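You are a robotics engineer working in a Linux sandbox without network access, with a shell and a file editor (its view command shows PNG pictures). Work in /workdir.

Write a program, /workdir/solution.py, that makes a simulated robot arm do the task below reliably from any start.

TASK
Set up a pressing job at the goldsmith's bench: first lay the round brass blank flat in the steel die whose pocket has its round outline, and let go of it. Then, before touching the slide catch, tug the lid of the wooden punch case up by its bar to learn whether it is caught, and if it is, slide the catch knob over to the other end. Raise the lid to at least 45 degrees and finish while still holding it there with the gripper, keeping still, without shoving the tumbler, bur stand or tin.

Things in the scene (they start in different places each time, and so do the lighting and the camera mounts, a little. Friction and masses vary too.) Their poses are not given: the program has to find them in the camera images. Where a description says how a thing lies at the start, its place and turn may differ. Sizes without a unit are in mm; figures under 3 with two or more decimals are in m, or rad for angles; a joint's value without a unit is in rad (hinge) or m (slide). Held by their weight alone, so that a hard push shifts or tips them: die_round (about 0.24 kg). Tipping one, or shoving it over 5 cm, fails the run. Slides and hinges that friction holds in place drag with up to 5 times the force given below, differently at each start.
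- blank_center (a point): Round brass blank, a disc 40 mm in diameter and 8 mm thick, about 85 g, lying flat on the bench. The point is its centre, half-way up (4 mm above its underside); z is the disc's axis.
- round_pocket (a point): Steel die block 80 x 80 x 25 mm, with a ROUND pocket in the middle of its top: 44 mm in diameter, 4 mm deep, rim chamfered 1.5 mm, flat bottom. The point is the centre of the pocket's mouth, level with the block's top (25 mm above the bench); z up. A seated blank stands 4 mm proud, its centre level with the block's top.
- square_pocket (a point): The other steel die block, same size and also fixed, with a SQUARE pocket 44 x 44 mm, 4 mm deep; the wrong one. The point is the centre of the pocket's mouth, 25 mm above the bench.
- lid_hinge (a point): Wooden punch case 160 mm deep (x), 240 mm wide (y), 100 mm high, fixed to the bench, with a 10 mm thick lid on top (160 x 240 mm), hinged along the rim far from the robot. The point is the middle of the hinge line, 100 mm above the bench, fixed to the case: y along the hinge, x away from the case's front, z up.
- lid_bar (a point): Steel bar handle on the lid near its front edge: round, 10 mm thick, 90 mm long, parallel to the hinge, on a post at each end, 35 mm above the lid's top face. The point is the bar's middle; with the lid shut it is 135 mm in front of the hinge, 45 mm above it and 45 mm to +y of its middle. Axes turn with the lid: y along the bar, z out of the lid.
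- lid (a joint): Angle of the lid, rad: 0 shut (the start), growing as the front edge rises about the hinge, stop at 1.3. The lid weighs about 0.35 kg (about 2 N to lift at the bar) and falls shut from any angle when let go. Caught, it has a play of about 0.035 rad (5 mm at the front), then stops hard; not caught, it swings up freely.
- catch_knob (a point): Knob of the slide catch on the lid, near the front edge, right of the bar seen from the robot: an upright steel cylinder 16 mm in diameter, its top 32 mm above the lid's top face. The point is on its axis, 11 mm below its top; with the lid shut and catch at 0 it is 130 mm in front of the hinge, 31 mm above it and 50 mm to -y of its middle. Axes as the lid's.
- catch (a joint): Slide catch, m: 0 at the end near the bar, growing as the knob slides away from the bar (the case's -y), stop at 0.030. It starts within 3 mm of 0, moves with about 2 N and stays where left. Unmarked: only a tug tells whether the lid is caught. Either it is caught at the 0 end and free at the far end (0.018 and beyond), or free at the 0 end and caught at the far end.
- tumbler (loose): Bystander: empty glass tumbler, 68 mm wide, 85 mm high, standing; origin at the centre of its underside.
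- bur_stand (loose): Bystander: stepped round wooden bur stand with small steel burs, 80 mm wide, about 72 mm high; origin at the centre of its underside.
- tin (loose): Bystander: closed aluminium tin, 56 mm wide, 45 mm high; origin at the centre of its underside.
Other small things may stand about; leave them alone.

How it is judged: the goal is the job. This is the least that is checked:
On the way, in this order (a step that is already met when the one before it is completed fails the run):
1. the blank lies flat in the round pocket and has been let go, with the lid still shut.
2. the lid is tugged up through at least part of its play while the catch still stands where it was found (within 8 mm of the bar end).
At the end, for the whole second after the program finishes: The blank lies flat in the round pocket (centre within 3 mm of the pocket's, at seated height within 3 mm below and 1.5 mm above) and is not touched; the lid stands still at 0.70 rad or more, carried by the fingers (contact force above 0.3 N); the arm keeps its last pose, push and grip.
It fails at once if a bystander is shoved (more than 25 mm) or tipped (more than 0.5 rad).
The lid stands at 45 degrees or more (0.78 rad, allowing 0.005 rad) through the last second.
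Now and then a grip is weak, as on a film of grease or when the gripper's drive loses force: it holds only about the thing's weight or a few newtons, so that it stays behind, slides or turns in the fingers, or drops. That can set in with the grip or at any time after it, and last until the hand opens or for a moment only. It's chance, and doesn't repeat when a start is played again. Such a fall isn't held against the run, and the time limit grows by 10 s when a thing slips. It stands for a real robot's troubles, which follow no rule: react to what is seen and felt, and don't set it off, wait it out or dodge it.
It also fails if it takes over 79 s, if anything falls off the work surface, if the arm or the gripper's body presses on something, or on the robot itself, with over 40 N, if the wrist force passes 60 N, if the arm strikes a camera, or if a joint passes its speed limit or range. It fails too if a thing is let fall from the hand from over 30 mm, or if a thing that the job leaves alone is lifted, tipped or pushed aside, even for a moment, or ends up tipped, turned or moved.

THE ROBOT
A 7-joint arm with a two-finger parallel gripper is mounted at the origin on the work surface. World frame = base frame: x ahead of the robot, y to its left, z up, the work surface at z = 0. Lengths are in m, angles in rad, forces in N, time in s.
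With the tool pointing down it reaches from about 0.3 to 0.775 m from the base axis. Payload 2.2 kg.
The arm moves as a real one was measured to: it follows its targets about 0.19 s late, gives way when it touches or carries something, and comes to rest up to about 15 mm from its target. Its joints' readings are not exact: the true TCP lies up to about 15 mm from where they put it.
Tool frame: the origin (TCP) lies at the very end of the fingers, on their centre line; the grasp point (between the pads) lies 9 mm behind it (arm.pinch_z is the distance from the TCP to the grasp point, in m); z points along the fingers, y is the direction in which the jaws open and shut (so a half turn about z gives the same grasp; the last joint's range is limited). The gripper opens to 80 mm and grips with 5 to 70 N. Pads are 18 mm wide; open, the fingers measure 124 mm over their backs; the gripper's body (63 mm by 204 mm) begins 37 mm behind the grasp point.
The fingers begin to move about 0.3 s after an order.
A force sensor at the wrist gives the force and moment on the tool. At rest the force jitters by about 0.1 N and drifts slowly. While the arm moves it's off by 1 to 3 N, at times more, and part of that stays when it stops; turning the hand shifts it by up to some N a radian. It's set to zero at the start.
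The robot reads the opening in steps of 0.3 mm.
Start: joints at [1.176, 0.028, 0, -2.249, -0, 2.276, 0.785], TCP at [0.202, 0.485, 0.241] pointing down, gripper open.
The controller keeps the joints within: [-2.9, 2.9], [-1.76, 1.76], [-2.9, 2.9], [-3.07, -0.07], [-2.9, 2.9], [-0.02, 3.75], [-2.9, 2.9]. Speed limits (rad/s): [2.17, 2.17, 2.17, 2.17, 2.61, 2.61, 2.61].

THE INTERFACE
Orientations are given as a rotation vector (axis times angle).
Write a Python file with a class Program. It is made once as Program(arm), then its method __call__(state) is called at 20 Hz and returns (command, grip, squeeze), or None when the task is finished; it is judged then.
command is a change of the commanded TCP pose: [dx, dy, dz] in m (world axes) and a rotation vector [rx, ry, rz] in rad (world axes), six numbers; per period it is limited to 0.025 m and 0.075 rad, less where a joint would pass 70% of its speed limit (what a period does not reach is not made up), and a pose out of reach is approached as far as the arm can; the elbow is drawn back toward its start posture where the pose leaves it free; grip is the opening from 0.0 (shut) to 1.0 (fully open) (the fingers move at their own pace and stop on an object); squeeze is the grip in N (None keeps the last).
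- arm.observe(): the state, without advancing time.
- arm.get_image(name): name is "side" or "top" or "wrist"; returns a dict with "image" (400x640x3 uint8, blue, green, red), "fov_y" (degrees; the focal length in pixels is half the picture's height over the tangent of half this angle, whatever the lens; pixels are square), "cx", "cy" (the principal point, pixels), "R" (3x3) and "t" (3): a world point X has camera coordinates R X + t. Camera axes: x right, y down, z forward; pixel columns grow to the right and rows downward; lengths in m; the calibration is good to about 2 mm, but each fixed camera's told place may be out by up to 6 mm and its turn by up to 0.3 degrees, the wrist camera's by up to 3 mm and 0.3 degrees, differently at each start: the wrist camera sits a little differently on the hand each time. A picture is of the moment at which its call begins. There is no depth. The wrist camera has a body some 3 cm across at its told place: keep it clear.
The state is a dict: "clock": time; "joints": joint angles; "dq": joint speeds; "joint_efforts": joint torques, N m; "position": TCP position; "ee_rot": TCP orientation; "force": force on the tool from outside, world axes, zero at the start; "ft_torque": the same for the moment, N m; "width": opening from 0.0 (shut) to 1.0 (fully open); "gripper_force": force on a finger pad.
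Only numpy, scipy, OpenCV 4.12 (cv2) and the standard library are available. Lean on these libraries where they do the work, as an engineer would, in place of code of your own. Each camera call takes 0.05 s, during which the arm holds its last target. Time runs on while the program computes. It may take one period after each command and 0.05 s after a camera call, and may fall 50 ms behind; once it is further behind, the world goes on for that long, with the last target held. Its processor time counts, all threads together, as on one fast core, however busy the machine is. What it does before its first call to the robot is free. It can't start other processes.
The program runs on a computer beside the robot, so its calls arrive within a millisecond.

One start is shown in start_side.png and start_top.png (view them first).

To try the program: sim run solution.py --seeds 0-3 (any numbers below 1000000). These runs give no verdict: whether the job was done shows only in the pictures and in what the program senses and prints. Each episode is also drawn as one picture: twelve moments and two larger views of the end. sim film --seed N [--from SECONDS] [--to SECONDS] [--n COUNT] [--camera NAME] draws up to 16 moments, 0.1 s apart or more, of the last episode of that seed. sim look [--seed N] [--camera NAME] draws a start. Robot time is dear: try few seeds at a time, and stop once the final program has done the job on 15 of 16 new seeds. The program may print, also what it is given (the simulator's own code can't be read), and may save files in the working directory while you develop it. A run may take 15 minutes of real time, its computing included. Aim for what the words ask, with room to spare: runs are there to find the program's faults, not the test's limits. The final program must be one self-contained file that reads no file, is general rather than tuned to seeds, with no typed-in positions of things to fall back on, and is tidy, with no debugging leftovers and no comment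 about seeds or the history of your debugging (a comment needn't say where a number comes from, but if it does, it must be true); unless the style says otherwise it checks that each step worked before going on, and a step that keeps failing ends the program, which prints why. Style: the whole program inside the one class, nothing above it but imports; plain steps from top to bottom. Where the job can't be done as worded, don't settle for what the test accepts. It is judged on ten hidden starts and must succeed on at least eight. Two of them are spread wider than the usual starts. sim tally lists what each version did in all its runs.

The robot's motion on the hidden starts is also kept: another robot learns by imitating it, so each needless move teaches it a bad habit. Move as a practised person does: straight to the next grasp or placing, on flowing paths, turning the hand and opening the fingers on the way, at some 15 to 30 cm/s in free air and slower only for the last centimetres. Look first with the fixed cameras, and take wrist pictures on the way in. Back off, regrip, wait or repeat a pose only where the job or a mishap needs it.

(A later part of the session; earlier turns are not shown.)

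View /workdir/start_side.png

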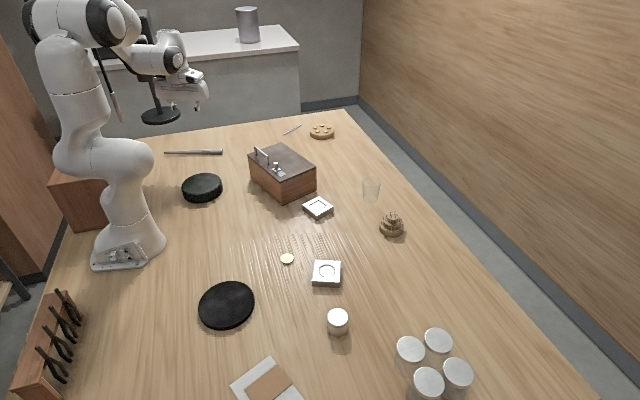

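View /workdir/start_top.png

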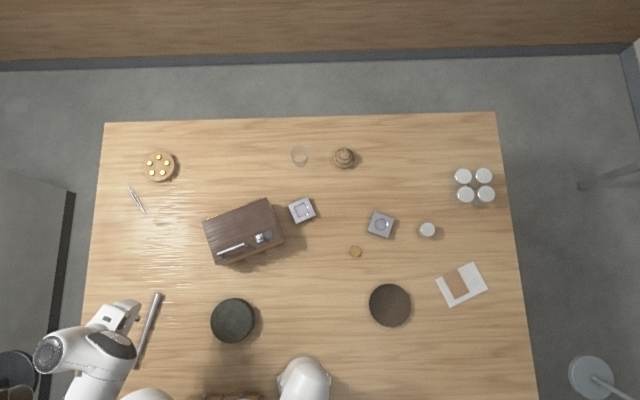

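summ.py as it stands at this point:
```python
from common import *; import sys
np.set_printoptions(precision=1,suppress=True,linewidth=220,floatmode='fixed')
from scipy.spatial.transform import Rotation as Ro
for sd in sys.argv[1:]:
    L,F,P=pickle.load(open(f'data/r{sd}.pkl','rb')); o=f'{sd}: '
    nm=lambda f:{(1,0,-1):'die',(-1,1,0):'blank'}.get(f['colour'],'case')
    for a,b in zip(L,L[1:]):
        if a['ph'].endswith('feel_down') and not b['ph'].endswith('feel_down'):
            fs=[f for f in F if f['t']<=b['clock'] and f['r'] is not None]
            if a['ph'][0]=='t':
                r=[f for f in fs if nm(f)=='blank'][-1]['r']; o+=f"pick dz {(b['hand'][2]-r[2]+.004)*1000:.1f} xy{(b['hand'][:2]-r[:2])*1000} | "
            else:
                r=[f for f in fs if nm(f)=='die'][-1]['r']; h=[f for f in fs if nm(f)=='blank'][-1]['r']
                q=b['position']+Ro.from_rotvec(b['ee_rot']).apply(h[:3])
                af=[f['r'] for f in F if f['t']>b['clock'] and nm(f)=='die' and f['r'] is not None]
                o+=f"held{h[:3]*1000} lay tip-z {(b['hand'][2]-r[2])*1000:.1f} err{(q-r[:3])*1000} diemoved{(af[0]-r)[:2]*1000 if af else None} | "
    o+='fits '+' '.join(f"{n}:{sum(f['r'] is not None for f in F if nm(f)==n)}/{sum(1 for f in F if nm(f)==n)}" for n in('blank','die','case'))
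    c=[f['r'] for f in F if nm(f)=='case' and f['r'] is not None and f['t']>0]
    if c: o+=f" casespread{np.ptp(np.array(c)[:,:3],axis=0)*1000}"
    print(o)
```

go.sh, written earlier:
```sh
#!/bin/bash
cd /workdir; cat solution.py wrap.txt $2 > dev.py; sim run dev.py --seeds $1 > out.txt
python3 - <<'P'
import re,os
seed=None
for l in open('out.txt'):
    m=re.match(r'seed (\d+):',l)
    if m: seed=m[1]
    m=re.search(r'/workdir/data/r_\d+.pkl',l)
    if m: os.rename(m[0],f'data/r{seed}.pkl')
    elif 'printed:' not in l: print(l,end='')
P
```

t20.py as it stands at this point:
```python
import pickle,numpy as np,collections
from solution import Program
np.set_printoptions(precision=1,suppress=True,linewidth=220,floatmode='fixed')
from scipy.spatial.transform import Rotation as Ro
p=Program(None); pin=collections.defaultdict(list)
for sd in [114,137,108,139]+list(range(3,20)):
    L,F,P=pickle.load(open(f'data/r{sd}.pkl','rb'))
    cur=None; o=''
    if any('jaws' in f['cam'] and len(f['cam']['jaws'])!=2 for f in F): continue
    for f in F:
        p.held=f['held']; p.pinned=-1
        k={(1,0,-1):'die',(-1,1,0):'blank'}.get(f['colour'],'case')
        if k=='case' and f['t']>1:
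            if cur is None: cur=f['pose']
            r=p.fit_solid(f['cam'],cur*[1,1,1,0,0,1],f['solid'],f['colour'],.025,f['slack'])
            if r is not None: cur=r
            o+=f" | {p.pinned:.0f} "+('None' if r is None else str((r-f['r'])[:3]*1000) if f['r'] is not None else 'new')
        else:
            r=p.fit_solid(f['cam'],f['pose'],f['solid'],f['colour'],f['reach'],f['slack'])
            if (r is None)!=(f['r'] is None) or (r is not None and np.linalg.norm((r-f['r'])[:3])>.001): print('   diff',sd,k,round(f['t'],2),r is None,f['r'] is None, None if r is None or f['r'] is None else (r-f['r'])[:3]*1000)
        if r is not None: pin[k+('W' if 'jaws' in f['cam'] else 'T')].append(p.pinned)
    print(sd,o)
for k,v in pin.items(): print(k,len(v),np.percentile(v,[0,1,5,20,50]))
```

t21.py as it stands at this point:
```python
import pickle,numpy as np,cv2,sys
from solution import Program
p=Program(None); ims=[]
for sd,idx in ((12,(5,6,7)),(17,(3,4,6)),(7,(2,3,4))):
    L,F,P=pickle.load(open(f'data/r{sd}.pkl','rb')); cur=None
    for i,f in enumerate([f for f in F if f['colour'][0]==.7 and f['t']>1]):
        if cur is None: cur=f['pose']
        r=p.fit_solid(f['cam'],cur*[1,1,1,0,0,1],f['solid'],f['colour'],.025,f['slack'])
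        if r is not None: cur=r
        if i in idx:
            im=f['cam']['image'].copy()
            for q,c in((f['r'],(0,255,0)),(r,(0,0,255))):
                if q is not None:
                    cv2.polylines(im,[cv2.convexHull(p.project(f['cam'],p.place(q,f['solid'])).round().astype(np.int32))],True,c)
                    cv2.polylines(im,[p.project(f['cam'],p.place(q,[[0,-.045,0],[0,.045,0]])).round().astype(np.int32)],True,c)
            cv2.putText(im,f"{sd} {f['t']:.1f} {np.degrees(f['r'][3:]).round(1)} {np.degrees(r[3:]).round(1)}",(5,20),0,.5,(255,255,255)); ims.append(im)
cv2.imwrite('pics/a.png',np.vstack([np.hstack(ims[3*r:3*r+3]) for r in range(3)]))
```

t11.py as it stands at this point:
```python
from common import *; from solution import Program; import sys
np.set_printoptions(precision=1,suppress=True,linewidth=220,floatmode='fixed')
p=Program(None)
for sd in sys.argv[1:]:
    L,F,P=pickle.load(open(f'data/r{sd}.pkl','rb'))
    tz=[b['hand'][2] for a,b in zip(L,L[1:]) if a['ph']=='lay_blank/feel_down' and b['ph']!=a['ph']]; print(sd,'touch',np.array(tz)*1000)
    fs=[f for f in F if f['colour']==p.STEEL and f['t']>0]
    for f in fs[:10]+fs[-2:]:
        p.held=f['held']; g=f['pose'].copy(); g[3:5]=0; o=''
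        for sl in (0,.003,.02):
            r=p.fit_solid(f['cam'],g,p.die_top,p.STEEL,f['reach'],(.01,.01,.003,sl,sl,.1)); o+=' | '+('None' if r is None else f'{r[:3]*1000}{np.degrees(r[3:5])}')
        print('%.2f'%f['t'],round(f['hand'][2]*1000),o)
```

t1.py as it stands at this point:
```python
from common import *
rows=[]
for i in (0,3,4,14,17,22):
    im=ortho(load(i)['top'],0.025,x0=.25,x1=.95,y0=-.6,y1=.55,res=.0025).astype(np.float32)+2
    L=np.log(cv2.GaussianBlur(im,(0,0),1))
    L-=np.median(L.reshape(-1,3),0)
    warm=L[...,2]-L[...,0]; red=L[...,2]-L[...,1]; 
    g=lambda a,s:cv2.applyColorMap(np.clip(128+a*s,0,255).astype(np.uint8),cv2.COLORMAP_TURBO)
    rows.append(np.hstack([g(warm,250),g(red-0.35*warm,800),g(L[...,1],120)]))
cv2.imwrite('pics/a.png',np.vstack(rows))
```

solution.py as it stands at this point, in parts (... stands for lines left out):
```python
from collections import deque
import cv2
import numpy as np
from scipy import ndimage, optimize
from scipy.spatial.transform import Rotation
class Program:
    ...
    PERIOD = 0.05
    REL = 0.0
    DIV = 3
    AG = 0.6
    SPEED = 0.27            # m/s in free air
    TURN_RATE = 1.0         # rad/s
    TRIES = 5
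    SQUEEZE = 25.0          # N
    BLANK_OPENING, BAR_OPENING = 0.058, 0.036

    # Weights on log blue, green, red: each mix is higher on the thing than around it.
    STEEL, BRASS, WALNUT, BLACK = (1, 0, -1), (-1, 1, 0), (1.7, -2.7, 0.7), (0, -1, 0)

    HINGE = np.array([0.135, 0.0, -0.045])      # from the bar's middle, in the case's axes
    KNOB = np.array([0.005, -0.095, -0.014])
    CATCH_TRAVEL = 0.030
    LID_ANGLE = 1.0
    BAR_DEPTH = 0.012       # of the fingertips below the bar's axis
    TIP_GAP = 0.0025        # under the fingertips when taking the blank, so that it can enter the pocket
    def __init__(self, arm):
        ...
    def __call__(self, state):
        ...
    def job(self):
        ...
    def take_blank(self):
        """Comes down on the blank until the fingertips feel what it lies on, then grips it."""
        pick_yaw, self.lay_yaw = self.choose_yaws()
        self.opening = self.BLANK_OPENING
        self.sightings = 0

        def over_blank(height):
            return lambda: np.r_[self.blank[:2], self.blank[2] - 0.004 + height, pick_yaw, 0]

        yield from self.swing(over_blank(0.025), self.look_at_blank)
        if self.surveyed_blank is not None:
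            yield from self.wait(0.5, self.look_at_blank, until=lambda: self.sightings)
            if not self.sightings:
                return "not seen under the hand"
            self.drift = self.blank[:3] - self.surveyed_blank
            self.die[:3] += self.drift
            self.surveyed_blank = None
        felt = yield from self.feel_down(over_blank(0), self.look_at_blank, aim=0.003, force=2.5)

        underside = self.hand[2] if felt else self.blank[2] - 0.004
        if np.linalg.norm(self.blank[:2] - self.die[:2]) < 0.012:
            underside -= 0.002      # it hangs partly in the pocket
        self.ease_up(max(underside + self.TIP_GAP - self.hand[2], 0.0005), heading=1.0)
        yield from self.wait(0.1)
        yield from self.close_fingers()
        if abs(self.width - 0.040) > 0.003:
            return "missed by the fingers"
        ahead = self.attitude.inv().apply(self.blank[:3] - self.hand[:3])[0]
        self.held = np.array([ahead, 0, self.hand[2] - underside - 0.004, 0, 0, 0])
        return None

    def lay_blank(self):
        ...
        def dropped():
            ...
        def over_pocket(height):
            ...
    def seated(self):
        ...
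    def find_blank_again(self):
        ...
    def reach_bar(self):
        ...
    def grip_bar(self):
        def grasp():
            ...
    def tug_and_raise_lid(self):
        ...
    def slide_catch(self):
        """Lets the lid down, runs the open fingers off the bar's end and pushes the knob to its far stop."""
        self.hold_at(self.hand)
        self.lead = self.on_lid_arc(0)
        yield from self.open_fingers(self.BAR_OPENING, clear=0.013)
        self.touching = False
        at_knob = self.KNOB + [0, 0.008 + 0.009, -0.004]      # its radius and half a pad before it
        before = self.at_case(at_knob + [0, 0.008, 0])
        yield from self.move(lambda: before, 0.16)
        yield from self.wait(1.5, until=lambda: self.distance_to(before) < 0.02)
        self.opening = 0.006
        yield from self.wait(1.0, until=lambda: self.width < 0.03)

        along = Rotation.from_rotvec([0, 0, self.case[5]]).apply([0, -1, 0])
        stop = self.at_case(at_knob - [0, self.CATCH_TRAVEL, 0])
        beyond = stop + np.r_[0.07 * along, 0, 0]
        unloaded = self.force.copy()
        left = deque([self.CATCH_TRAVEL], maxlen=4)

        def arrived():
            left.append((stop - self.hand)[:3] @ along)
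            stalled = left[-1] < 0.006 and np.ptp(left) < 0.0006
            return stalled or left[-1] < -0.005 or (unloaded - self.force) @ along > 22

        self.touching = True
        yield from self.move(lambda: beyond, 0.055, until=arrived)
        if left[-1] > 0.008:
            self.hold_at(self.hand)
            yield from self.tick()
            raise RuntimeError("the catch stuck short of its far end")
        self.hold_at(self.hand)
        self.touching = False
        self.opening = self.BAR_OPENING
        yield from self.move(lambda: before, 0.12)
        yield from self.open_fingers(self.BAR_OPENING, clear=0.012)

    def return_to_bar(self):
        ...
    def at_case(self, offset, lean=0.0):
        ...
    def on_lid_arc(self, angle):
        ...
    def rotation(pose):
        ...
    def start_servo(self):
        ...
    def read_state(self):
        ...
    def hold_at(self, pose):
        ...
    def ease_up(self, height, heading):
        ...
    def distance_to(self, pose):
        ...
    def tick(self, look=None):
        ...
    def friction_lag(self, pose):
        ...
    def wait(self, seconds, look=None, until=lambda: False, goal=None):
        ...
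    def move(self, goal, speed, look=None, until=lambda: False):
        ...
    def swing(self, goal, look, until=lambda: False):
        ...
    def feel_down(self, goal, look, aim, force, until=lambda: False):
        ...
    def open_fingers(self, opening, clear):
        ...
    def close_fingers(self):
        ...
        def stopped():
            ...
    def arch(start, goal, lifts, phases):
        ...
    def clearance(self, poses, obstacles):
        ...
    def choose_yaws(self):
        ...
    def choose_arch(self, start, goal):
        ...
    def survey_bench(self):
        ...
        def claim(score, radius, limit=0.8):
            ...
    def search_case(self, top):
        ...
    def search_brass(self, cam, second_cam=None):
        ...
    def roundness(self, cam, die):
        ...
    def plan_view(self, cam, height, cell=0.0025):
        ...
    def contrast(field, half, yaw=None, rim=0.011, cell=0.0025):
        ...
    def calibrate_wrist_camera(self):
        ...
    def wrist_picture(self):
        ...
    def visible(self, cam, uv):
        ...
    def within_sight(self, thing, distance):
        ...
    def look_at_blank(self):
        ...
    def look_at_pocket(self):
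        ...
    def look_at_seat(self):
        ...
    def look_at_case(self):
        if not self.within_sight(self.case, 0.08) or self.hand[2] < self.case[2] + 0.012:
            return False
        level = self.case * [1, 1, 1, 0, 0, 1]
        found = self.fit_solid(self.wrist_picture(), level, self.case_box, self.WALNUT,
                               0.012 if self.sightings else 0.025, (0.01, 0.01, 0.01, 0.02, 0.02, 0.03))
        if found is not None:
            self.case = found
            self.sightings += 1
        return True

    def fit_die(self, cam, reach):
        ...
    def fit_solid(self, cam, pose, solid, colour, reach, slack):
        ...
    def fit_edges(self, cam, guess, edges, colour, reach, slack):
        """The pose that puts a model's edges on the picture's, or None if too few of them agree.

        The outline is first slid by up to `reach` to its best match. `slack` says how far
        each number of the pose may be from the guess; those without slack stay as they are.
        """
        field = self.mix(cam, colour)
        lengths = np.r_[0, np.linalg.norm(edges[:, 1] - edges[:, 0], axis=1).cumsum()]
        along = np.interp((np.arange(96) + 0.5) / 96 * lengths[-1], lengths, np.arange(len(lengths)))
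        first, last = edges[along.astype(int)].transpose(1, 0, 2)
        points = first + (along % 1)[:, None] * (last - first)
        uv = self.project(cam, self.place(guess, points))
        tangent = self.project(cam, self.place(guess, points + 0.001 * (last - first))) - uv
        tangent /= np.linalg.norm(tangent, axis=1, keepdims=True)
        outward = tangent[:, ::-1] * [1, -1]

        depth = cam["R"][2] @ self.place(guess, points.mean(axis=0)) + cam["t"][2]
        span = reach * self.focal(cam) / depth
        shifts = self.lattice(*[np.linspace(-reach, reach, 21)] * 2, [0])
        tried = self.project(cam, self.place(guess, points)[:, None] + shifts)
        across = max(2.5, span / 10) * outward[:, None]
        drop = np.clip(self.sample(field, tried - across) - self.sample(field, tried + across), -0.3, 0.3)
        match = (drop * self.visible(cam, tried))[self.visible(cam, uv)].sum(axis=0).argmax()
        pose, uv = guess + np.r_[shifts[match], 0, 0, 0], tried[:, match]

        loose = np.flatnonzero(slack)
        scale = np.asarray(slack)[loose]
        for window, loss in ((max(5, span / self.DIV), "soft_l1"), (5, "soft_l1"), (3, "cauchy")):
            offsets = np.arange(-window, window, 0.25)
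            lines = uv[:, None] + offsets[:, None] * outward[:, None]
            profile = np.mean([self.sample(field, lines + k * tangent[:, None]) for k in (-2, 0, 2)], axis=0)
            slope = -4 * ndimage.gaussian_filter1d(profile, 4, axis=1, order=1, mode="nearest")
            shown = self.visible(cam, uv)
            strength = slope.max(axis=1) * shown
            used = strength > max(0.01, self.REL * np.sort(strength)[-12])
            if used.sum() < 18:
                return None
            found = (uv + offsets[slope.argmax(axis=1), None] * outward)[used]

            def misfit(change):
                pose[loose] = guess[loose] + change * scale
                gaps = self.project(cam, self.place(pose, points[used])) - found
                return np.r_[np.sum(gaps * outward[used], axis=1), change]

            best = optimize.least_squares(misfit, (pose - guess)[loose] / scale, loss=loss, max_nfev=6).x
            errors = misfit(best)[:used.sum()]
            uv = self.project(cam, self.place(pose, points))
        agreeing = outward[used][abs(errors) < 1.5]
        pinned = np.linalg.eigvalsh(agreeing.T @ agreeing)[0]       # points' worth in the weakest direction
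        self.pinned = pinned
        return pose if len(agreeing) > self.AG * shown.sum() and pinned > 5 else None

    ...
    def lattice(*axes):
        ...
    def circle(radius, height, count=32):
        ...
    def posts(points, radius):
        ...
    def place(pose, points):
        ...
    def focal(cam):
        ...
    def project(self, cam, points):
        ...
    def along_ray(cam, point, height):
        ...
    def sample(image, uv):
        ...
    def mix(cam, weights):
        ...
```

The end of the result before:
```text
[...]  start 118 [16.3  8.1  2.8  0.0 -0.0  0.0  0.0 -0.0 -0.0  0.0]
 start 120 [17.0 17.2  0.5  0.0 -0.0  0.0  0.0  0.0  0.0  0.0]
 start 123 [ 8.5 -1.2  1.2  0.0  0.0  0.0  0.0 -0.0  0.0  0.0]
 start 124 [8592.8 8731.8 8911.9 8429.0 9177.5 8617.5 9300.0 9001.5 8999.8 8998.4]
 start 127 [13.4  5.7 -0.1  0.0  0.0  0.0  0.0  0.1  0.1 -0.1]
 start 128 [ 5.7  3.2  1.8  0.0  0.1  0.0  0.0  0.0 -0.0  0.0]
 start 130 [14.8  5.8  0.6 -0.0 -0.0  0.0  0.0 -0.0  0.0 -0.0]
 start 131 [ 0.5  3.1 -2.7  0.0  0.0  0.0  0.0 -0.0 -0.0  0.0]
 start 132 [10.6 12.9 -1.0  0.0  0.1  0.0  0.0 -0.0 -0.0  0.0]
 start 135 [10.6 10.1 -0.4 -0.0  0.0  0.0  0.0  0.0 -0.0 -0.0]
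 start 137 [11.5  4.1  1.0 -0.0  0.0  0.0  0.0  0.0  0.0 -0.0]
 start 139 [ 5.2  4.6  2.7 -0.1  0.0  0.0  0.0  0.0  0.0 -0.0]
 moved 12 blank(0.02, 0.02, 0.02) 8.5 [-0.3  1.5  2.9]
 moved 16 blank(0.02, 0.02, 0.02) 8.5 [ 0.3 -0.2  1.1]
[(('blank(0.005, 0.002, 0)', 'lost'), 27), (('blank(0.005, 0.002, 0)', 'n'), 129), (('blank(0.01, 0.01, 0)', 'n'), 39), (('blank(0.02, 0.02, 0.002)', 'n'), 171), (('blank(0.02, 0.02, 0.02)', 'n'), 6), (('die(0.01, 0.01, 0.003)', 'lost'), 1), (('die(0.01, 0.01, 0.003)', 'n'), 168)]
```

```bash
cd /workdir && python3 - <<'P'
s=open('solution.py').read()
s=s.replace('''    STEEL, BRASS, WALNUT, BLACK = (1, 0, -1), (-1, 1, 0), (1.7, -2.7, 0.7), (0, -1, 0)
''','''    STEEL, BRASS, BLACK = (1, 0, -1), (-1, 1, 0), (0, -1, 0)
    WALNUT, WALNUT_OR_STEEL = (0.7, -2.7, 1.7), (1.7, -2.7, 0.7)
''').replace("level, self.case_box, self.WALNUT,","level, self.case_box, self.WALNUT_OR_STEEL,")
s=s.replace("    REL = 0.0\n    DIV = 3\n    AG = 0.6\n","").replace("self.REL","0.25").replace("self.DIV","2").replace("self.AG","0.6").replace("        self.pinned = pinned\n","")
open('solution.py','w').write(s)
s=open('t20.py').read()
s=s.replace("if cur is None: cur=f['pose']","if cur is None: cur=f['pose']; n=0").replace("f['colour'],.025,f['slack'])\n            if r is not None: cur=r","p.WALNUT_OR_STEEL,.012 if n else .025,f['slack'])\n            if r is not None: cur=r; n+=1")
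open('t20.py','w').write(s)
P
OMP_NUM_THREADS=1 OPENBLAS_NUM_THREADS=1 python3 t24.py "[None]"; python3 t20.py | grep '|' | sed 's/-1 \[/[/g'; sed -n '/def fit_edges/,/geometry and pixels/p' solution.py
```

```text
== None
 moved 12 blank(0.02, 0.02, 0.02) 8.5 [-0.3  1.5  2.9]
 moved 16 blank(0.02, 0.02, 0.02) 8.5 [ 0.3 -0.2  1.1]
[(('blank(0.005, 0.002, 0)', 'lost'), 3), (('blank(0.005, 0.002, 0)', 'n'), 129), (('blank(0.005, 0.002, 0)', 'won'), 1), (('blank(0.01, 0.01, 0)', 'n'), 39), (('blank(0.02, 0.02, 0.002)', 'n'), 171), (('blank(0.02, 0.02, 0.02)', 'n'), 6), (('die(0.01, 0.01, 0.003)', 'lost'), 1), (('die(0.01, 0.01, 0.003)', 'n'), 168)]
114  | -1 None | [-1.5 24.5 -0.7] | [-2.2 24.6 -2.4] | [-2.7 27.5 -2.3] | [-2.7 26.0 -2.1]
137  | [-0.2  0.1 -0.5] | [-0.0 -0.0 -0.5] | [ 0.0  0.0 -0.5] | [ 0.3 -0.1 -0.1] | [ 0.4 -0.2  0.4] | [ 0.2 -0.2 -0.0]
108  | [ 0.5 -0.1 -0.4] | [ 0.3 -0.0 -0.4] | [0.9 0.5 0.4] | [0.4 0.1 0.0] | [ 0.3 -0.1 -0.1]
139  | [ 0.5  0.1 -0.2] | [-0.2 -0.1 -0.8] | [1.3 0.9 1.2] | [-0.0  0.3 -0.3]
7  | [-0.4  0.4 -1.0] | [ 0.5 -0.3  0.0] | [2.1 0.5 2.0] | [ 1.1 -0.6  4.3] | [ 1.4 -0.4  4.4]
8  | [ 0.0 -0.6 -0.8] | [ 0.0  1.3 -0.7] | [0.9 0.9 0.7] | [0.7 0.4 0.8] | [ 0.2  0.1 -0.0]
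9  | [ 0.3 -0.3 -0.2] | [ 0.2 -0.0 -0.2] | [0.2 0.1 0.1] | [0.2 0.1 0.2] | [ 0.1 -0.0 -0.2]
10  | [-0.1  0.4 -0.7] | [ 0.3  0.1 -0.2] | [ 0.3  0.1 -0.2] | [ 0.2  0.1 -0.1]
11  | [-0.4  1.6 -3.0] | [1.2 0.4 0.6] | [ 0.9 -0.1  0.8] | [ 0.3  0.0 -0.1] | [ 0.2  0.6 -0.5] | [ 0.3 -0.3  0.1] | [ 0.2 -0.1 -0.4]
12  | [ 0.4 -0.1 -0.3] | [ 0.2 -0.1 -0.1] | [ 0.3 -0.1  0.3] | [ 0.1 -0.1  0.0] | [-0.1 -0.0 -0.2] | [-1.8  2.2  5.7] | [0.1 0.3 0.1] | [ 0.2 -0.1  0.1]
13  | [-0.2 -0.1 -0.9] | [ 0.6 -0.1  0.4] | [1.0 0.0 1.3] | [0.4 0.1 0.3] | [0.1 0.1 0.0] | [ 0.3 -0.0  0.2] | [ 0.4 -0.0  0.3]
14  | [ 0.3 -0.2 -1.0] | [-0.0  0.4 -0.3] | [ 0.1  0.2 -0.1] | [ 0.0  0.0 -0.3] | [ 0.1 -0.1 -0.2] | [0.1 0.0 0.0] | [0.1 0.1 0.0] | [ 0.1 -0.0 -0.2]
15  | [-0.9 -1.3 -2.0] | [0.5 0.1 0.2] | [ 0.9 -0.0  1.0] | [ 0.4 -0.0  0.3] | [ 0.5 -0.1  0.4] | [ 0.2 -0.1 -0.1] | [ 0.2 -0.1 -0.0] | [0.2 0.1 0.2]
16  | [ 0.1  0.3 -0.6] | [ 0.7 -0.0  0.2] | [ 1.0 -0.1  1.0] | [ 0.7 -0.1  0.7] | [-8.1 -0.3  6.0] | [ 0.1 -0.0 -0.3] | [ 0.2 -0.0  0.1]
17  | [-0.0  0.5 -1.1] | [ 0.1 -0.1 -0.3] | [2.7 0.2 3.1] | [ 1.4 -0.9  6.4] | [ 0.5 -1.4  3.6] | [ 1.3 -0.2  3.7] | [ 1.8 -0.7  5.7]
18  | [-0.2 -0.4 -0.7] | [-0.0 -0.0 -0.6] | [-0.0 -0.0 -0.4] | [ 0.1 -0.1 -0.1]
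19  | [0.3 0.3 0.0] | [-1.5 -2.3  0.5] | [ 0.9 -0.3  1.0] | [-1.8 -1.4 -1.3]
    def fit_edges(self, cam, guess, edges, colour, reach, slack):
        """The pose that puts a model's edges on the picture's, or None if too few of them agree.

        The outline is first slid by up to `reach` to its best match. `slack` says how far
        each number of the pose may be from the guess; those without slack stay as they are.
        """
        field = self.mix(cam, colour)
        lengths = np.r_[0, np.linalg.norm(edges[:, 1] - edges[:, 0], axis=1).cumsum()]
        along = np.interp((np.arange(96) + 0.5) / 96 * lengths[-1], lengths, np.arange(len(lengths)))
        first, last = edges[along.astype(int)].transpose(1, 0, 2)
        points = first + (along % 1)[:, None] * (last - first)
        uv = self.project(cam, self.place(guess, points))
        tangent = self.project(cam, self.place(guess, points + 0.001 * (last - first))) - uv
        tangent /= np.linalg.norm(tangent, axis=1, keepdims=True)
        outward = tangent[:, ::-1] * [1, -1]

        depth = cam["R"][2] @ self.place(guess, points.mean(axis=0)) + cam["t"][2]
        span = reach * self.focal(cam) / depth
        shifts = self.lattice(*[np.linspace(-reach, reach, 21)] * 2, [0])
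        tried = self.project(cam, self.place(guess, points)[:, None] + shifts)
        across = max(2.5, span / 10) * outward[:, None]
        drop = np.clip(self.sample(field, tried - across) - self.sample(field, tried + across), -0.3, 0.3)
        match = (drop * self.visible(cam, tried))[self.visible(cam, uv)].sum(axis=0).argmax()
        pose, uv = guess + np.r_[shifts[match], 0, 0, 0], tried[:, match]

        loose = np.flatnonzero(slack)
        scale = np.asarray(slack)[loose]
        for window, loss in ((max(5, span / 2), "soft_l1"), (5, "soft_l1"), (3, "cauchy")):
            offsets = np.arange(-window, window, 0.25)
            lines = uv[:, None] + offsets[:, None] * outward[:, None]
            profile = np.mean([self.sample(field, lines + k * tangent[:, None]) for k in (-2, 0, 2)], axis=0)
            slope = -4 * ndimage.gaussian_filter1d(profile, 4, axis=1, order=1, mode="nearest")
            shown = self.visible(cam, uv)
            strength = slope.max(axis=1) * shown
            used = strength > max(0.01, 0.25 * np.sort(strength)[-12])
            if used.sum() < 18:
                return None
            found = (uv + offsets[slope.argmax(axis=1), None] * outward)[used]

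            def misfit(change):
                pose[loose] = guess[loose] + change * scale
                gaps = self.project(cam, self.place(pose, points[used])) - found
                return np.r_[np.sum(gaps * outward[used], axis=1), change]

            best = optimize.least_squares(misfit, (pose - guess)[loose] / scale, loss=loss, max_nfev=6).x
            errors = misfit(best)[:used.sum()]
            uv = self.project(cam, self.place(pose, points))
        agreeing = outward[used][abs(errors) < 1.5]
        pinned = np.linalg.eigvalsh(agreeing.T @ agreeing)[0]       # points' worth in the weakest direction
        return pose if len(agreeing) > 0.6 * shown.sum() and pinned > 5 else None

    # ------------------------------------------------------------------ geometry and pixels
```

```bash
cd /workdir && sed -i 's/if left\[-1\] > 0.008:/if left[-1] > 0.012:/' solution.py && sed -i "s/f\['colour'\]\[0\]==.7/f['colour'][1]==-2.7/" t2?.py && ./go.sh 114 && ./go.sh 132,105,122 fault.txt; python3 summ.py 114 132 105 122
```

```text
seed 114: ran (22.25 s, 0.2 s of it while the program computed)
  peaks (forces smoothed over 0.04 s; joint_speed as a share of its limit): {'wrist_N': 15.67, 'joint_speed': 0.49}
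    Lid: caught.
    Done: the blank is seated and the lid is held open.
    seat [0.9 1. ]
seed 114 drawn, picture: /workdir/pics/film_91_114.png
1 run
seed 132: ran (22.56 s, 0.51 s of it while the program computed)
  peaks (forces smoothed over 0.04 s; joint_speed as a share of its limit): {'wrist_N': 19.75, 'joint_speed': 0.4}
    fault kind 2
    Blank: slipped out of the fingers.
    Lid: caught.
    Done: the blank is seated and the lid is held open.
    seat [2.2 1.7 1.7]
seed 105: ran (21.46 s, 0.16 s of it while the program computed)
  peaks (forces smoothed over 0.04 s; joint_speed as a share of its limit): {'wrist_N': 14.21, 'joint_speed': 0.68}
    fault kind 2
    Blank: slipped out of the fingers.
    Lid: bar slipped out of the fingers.
    Done: the blank is seated and the lid is held open.
    seat [1.3 1.5]
seed 122: ran (30.69 s, 0.19 s of it while the program computed)
  peaks (forces smoothed over 0.04 s; joint_speed as a share of its limit): {'wrist_N': 15.65, 'joint_speed': 0.56}
    fault kind 0
    Blank: slipped out of the fingers.
    Lid: bar slipped out of the fingers.
    Lid: caught.
    Done: the blank is seated and the lid is held open.
    seat [1.  1.1]
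seed 105 drawn, picture: /workdir/pics/film_94_105.png
seed 122 drawn, picture: /workdir/pics/film_94_122.png
seed 132 drawn, picture: /workdir/pics/film_94_132.png
3 run
114: pick dz 1.4 xy[0.5 0.4] | held[ 0.9 -0.1 -1.8] lay tip-z -1.0 err[-0.0  0.0  0.8] diemoved[ 1.4 -0.9] | fits blank:14/17 die:15/15 case:5/6 casespread[0.9 1.8 1.8]
132: pick dz 1.8 xy[0.4 0.6] | held[ 0.4 -0.2 -1.8] lay tip-z 21.4 err[ 0.3 -0.4 23.3] diemoved[-0.1 -2.2] | fits blank:16/18 die:14/14 case:6/6 casespread[4.0 3.0 2.2]
105: pick dz 1.1 xy[0.6 1.2] | held[-0.9 -0.2 -1.9] lay tip-z 17.6 err[-0.6 -0.2 19.4] diemoved[-0.5 -1.6] | fits blank:13/16 die:14/14 case:7/8 casespread[1.8 4.8 5.5]
122: pick dz -0.3 xy[-0.1  0.4] | pick dz -0.3 xy[-1.0 -0.5] | held[-0.9 -1.1 -0.8] lay tip-z -1.8 err[-0.4 -0.5 -1.0] diemoved[ 0.3 -0.7] | fits blank:26/32 die:16/18 case:8/8 casespread[2.0 1.6 2.4]
```

```bash
cd /workdir && python3 - <<'P'
s=open('solution.py').read()
s=s.replace('''        if self.surveyed_blank is not None:
            yield from''','''        surveyed, self.surveyed_blank = self.surveyed_blank, None
        if surveyed is not None:
            yield from''').replace('''self.blank[:3] - self.surveyed_blank
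            self.die[:3] += self.drift
            self.surveyed_blank = None
''','''self.blank[:3] - surveyed
            self.die[:3] += self.drift
''')
open('solution.py','w').write(s)
P
sed -n 82,102p solution.py
cat > t25.py <<'P'
import pickle,numpy as np,cv2
from solution import Program
from scipy.spatial.transform import Rotation as Ro
p=Program(None); ims=[]
for sd in (114,132,105,122,137,108):
    L,F,P=pickle.load(open(f'data/r{sd}.pkl','rb'))
    case=[f for f in F if f['colour'][1]==-2.7 and f['r'] is not None and f['t']<1][-1]['r']
    c=P['side']; h=p.project(c,p.place(case,[.07,-.045,.02])); K=5
    im=cv2.warpAffine(c['image'],np.float32([[K,0,250-K*h[0]],[0,K,250-K*h[1]]]),(500,500),flags=cv2.INTER_CUBIC)
    for a,col in((45,(0,0,255)),(55,(0,255,0))):
        pts=Ro.from_rotvec([0,np.radians(a),0]).apply([[0,-.12,.01],[-.16,-.12,.01],[-.16,.12,.01]])+[.135,-.045,-.045]
        cv2.polylines(im,[((p.project(c,p.place(case,pts))-h)*K+250).round().astype(np.int32)],False,col)
    ims.append(im)
cv2.imwrite('pics/a.png',np.vstack([np.hstack(ims[:3]),np.hstack(ims[3:])]))
P
python3 t25.py; python3 -m pyflakes solution.py 2>&1 | head; for n in $(grep -oP '(?<=    def )\w+' solution.py | sort -u); do c=$(grep -c "\b$n\b" solution.py); [ $c -lt 2 ] && echo unused $n; done; awk 'length>120' solution.py
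```

View /workdir/pics/a.png

```text
    def take_blank(self):
        """Comes down on the blank until the fingertips feel what it lies on, then grips it."""
        pick_yaw, self.lay_yaw = self.choose_yaws()
        self.opening = self.BLANK_OPENING
        self.sightings = 0

        def over_blank(height):
            return lambda: np.r_[self.blank[:2], self.blank[2] - 0.004 + height, pick_yaw, 0]

        yield from self.swing(over_blank(0.025), self.look_at_blank)
        surveyed, self.surveyed_blank = self.surveyed_blank, None
        if surveyed is not None:
            yield from self.wait(0.5, self.look_at_blank, until=lambda: self.sightings)
            if not self.sightings:
                return "not seen under the hand"
            self.drift = self.blank[:3] - surveyed
            self.die[:3] += self.drift
        felt = yield from self.feel_down(over_blank(0), self.look_at_blank, aim=0.003, force=2.5)

        underside = self.hand[2] if felt else self.blank[2] - 0.004
        if np.linalg.norm(self.blank[:2] - self.die[:2]) < 0.012:
unused __call__
unused __init__
```

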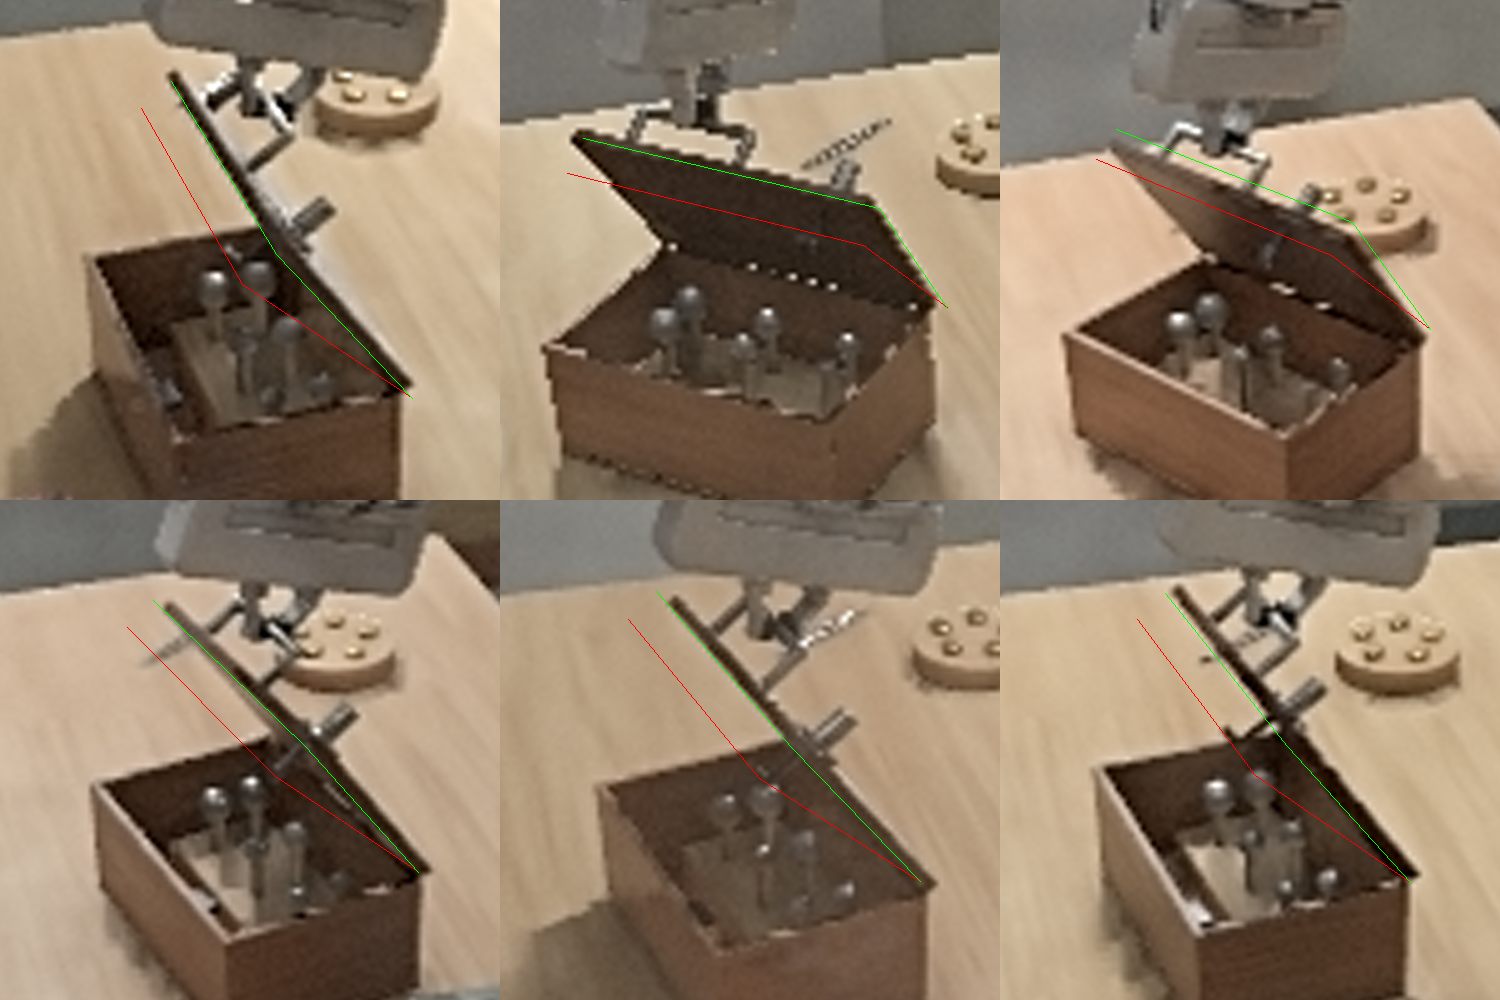

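```bash
cd /workdir && md5sum solution.py && sim run solution.py --seeds 200-203
```

```text
775b32bbeedc494a43e9a78c12b408a6  solution.py
seed 200: ran (21.97 s, 0.38 s of it while the program computed)
  peaks (forces smoothed over 0.04 s; joint_speed as a share of its limit): {'wrist_N': 14.6, 'joint_speed': 0.51}
  printed:
    Lid: caught.
    Done: the blank is seated and the lid is held open.
seed 201: ran (23.71 s, 0.46 s of it while the program computed)
  peaks (forces smoothed over 0.04 s; joint_speed as a share of its limit): {'wrist_N': 15.34, 'joint_speed': 0.54}
  printed:
    Lid: caught.
    Done: the blank is seated and the lid is held open.
seed 202: ran (33.97 s, 0.37 s of it while the program computed)
  peaks (forces smoothed over 0.04 s; joint_speed as a share of its limit): {'wrist_N': 15.73, 'joint_speed': 0.7}
  printed:
    Blank: missed by the fingers.
    Blank: missed by the fingers.
    Blank: missed by the fingers.
    Blank: missed by the fingers.
    Blank: missed by the fingers.
    Stopped at 32.6 s: the blank could not be seated: missed by the fingers
seed 203: ran (23.63 s, 0.28 s of it while the program computed)
  peaks (forces smoothed over 0.04 s; joint_speed as a share of its limit): {'wrist_N': 15.39, 'joint_speed': 0.49}
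  printed:
    Lid: caught.
    Done: the blank is seated and the lid is held open.
seed 200 drawn, picture: /workdir/pics/film_98_200.png
seed 201 drawn, picture: /workdir/pics/film_98_201.png
seed 202 drawn, picture: /workdir/pics/film_98_202.png
seed 203 drawn, picture: /workdir/pics/film_98_203.png
4 run
```

View /workdir/pics/film_98_202.png

```bash
cd /workdir && sim film --seed 202 --from 3 --to 10.5 --n 16 --camera wrist; sim tally | tail -3
```

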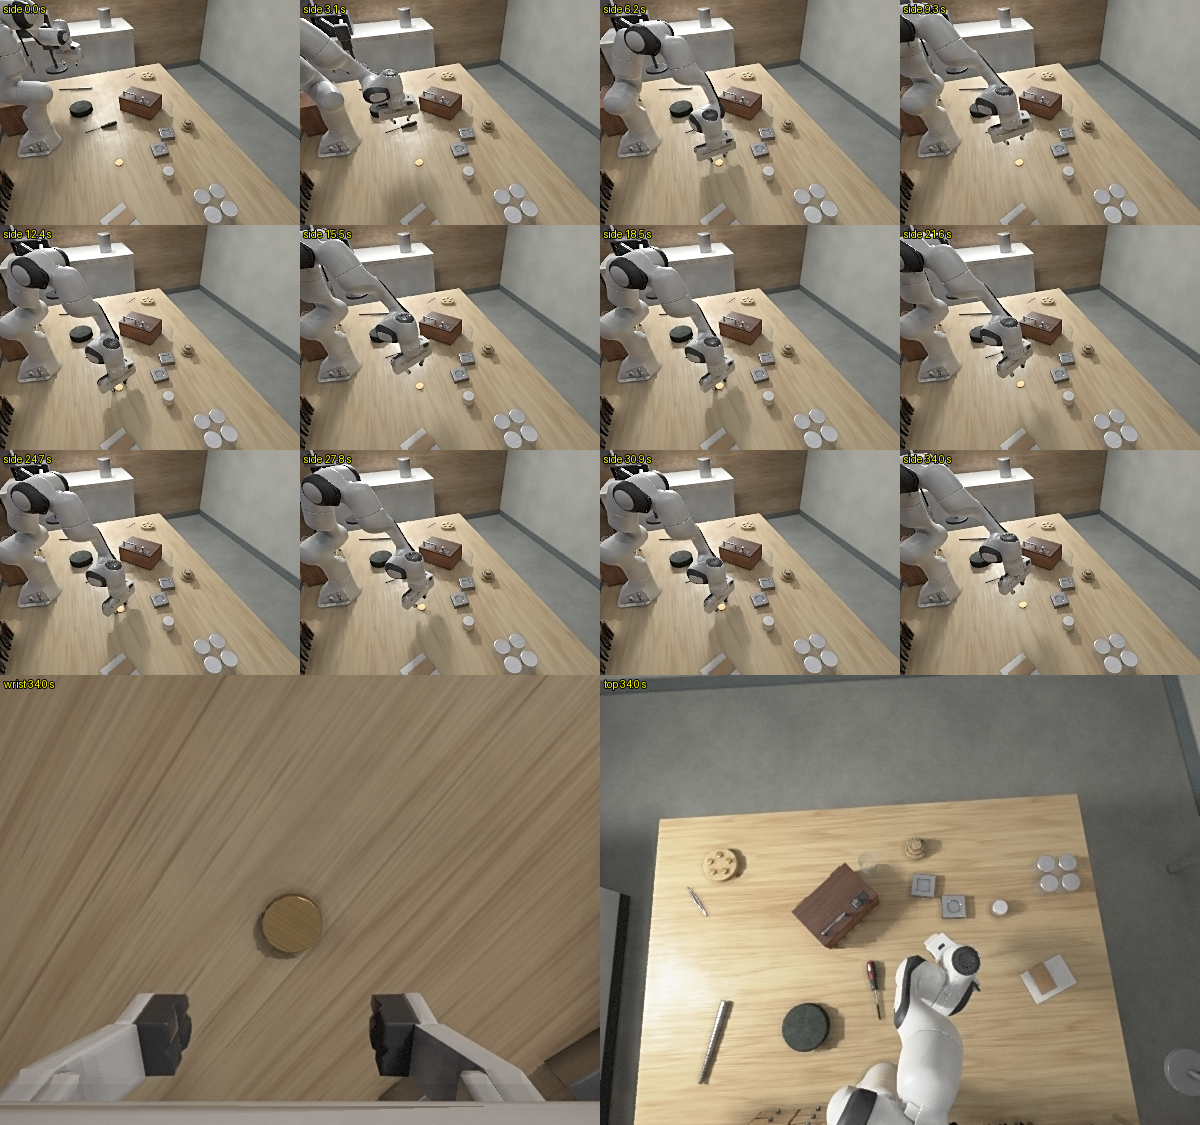

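```text
picture: /workdir/pics/part_0_202.png
version 10, dev.py: 1 runs, on seeds 114; peak wrist force 16 N, highest fall 0 mm, largest shift of a thing to be left alone 0 mm
version 11, dev.py: 3 runs, on seeds 105,122,132; peak wrist force 20 N, highest fall 41 mm, largest shift of a thing to be left alone 0 mm
version 12, solution.py as it stands: 4 runs, on seeds 200-203; peak wrist force 16 N, highest fall 1 mm, largest shift of a thing to be left alone 0 mm
```

View /workdir/pics/part_0_202.png

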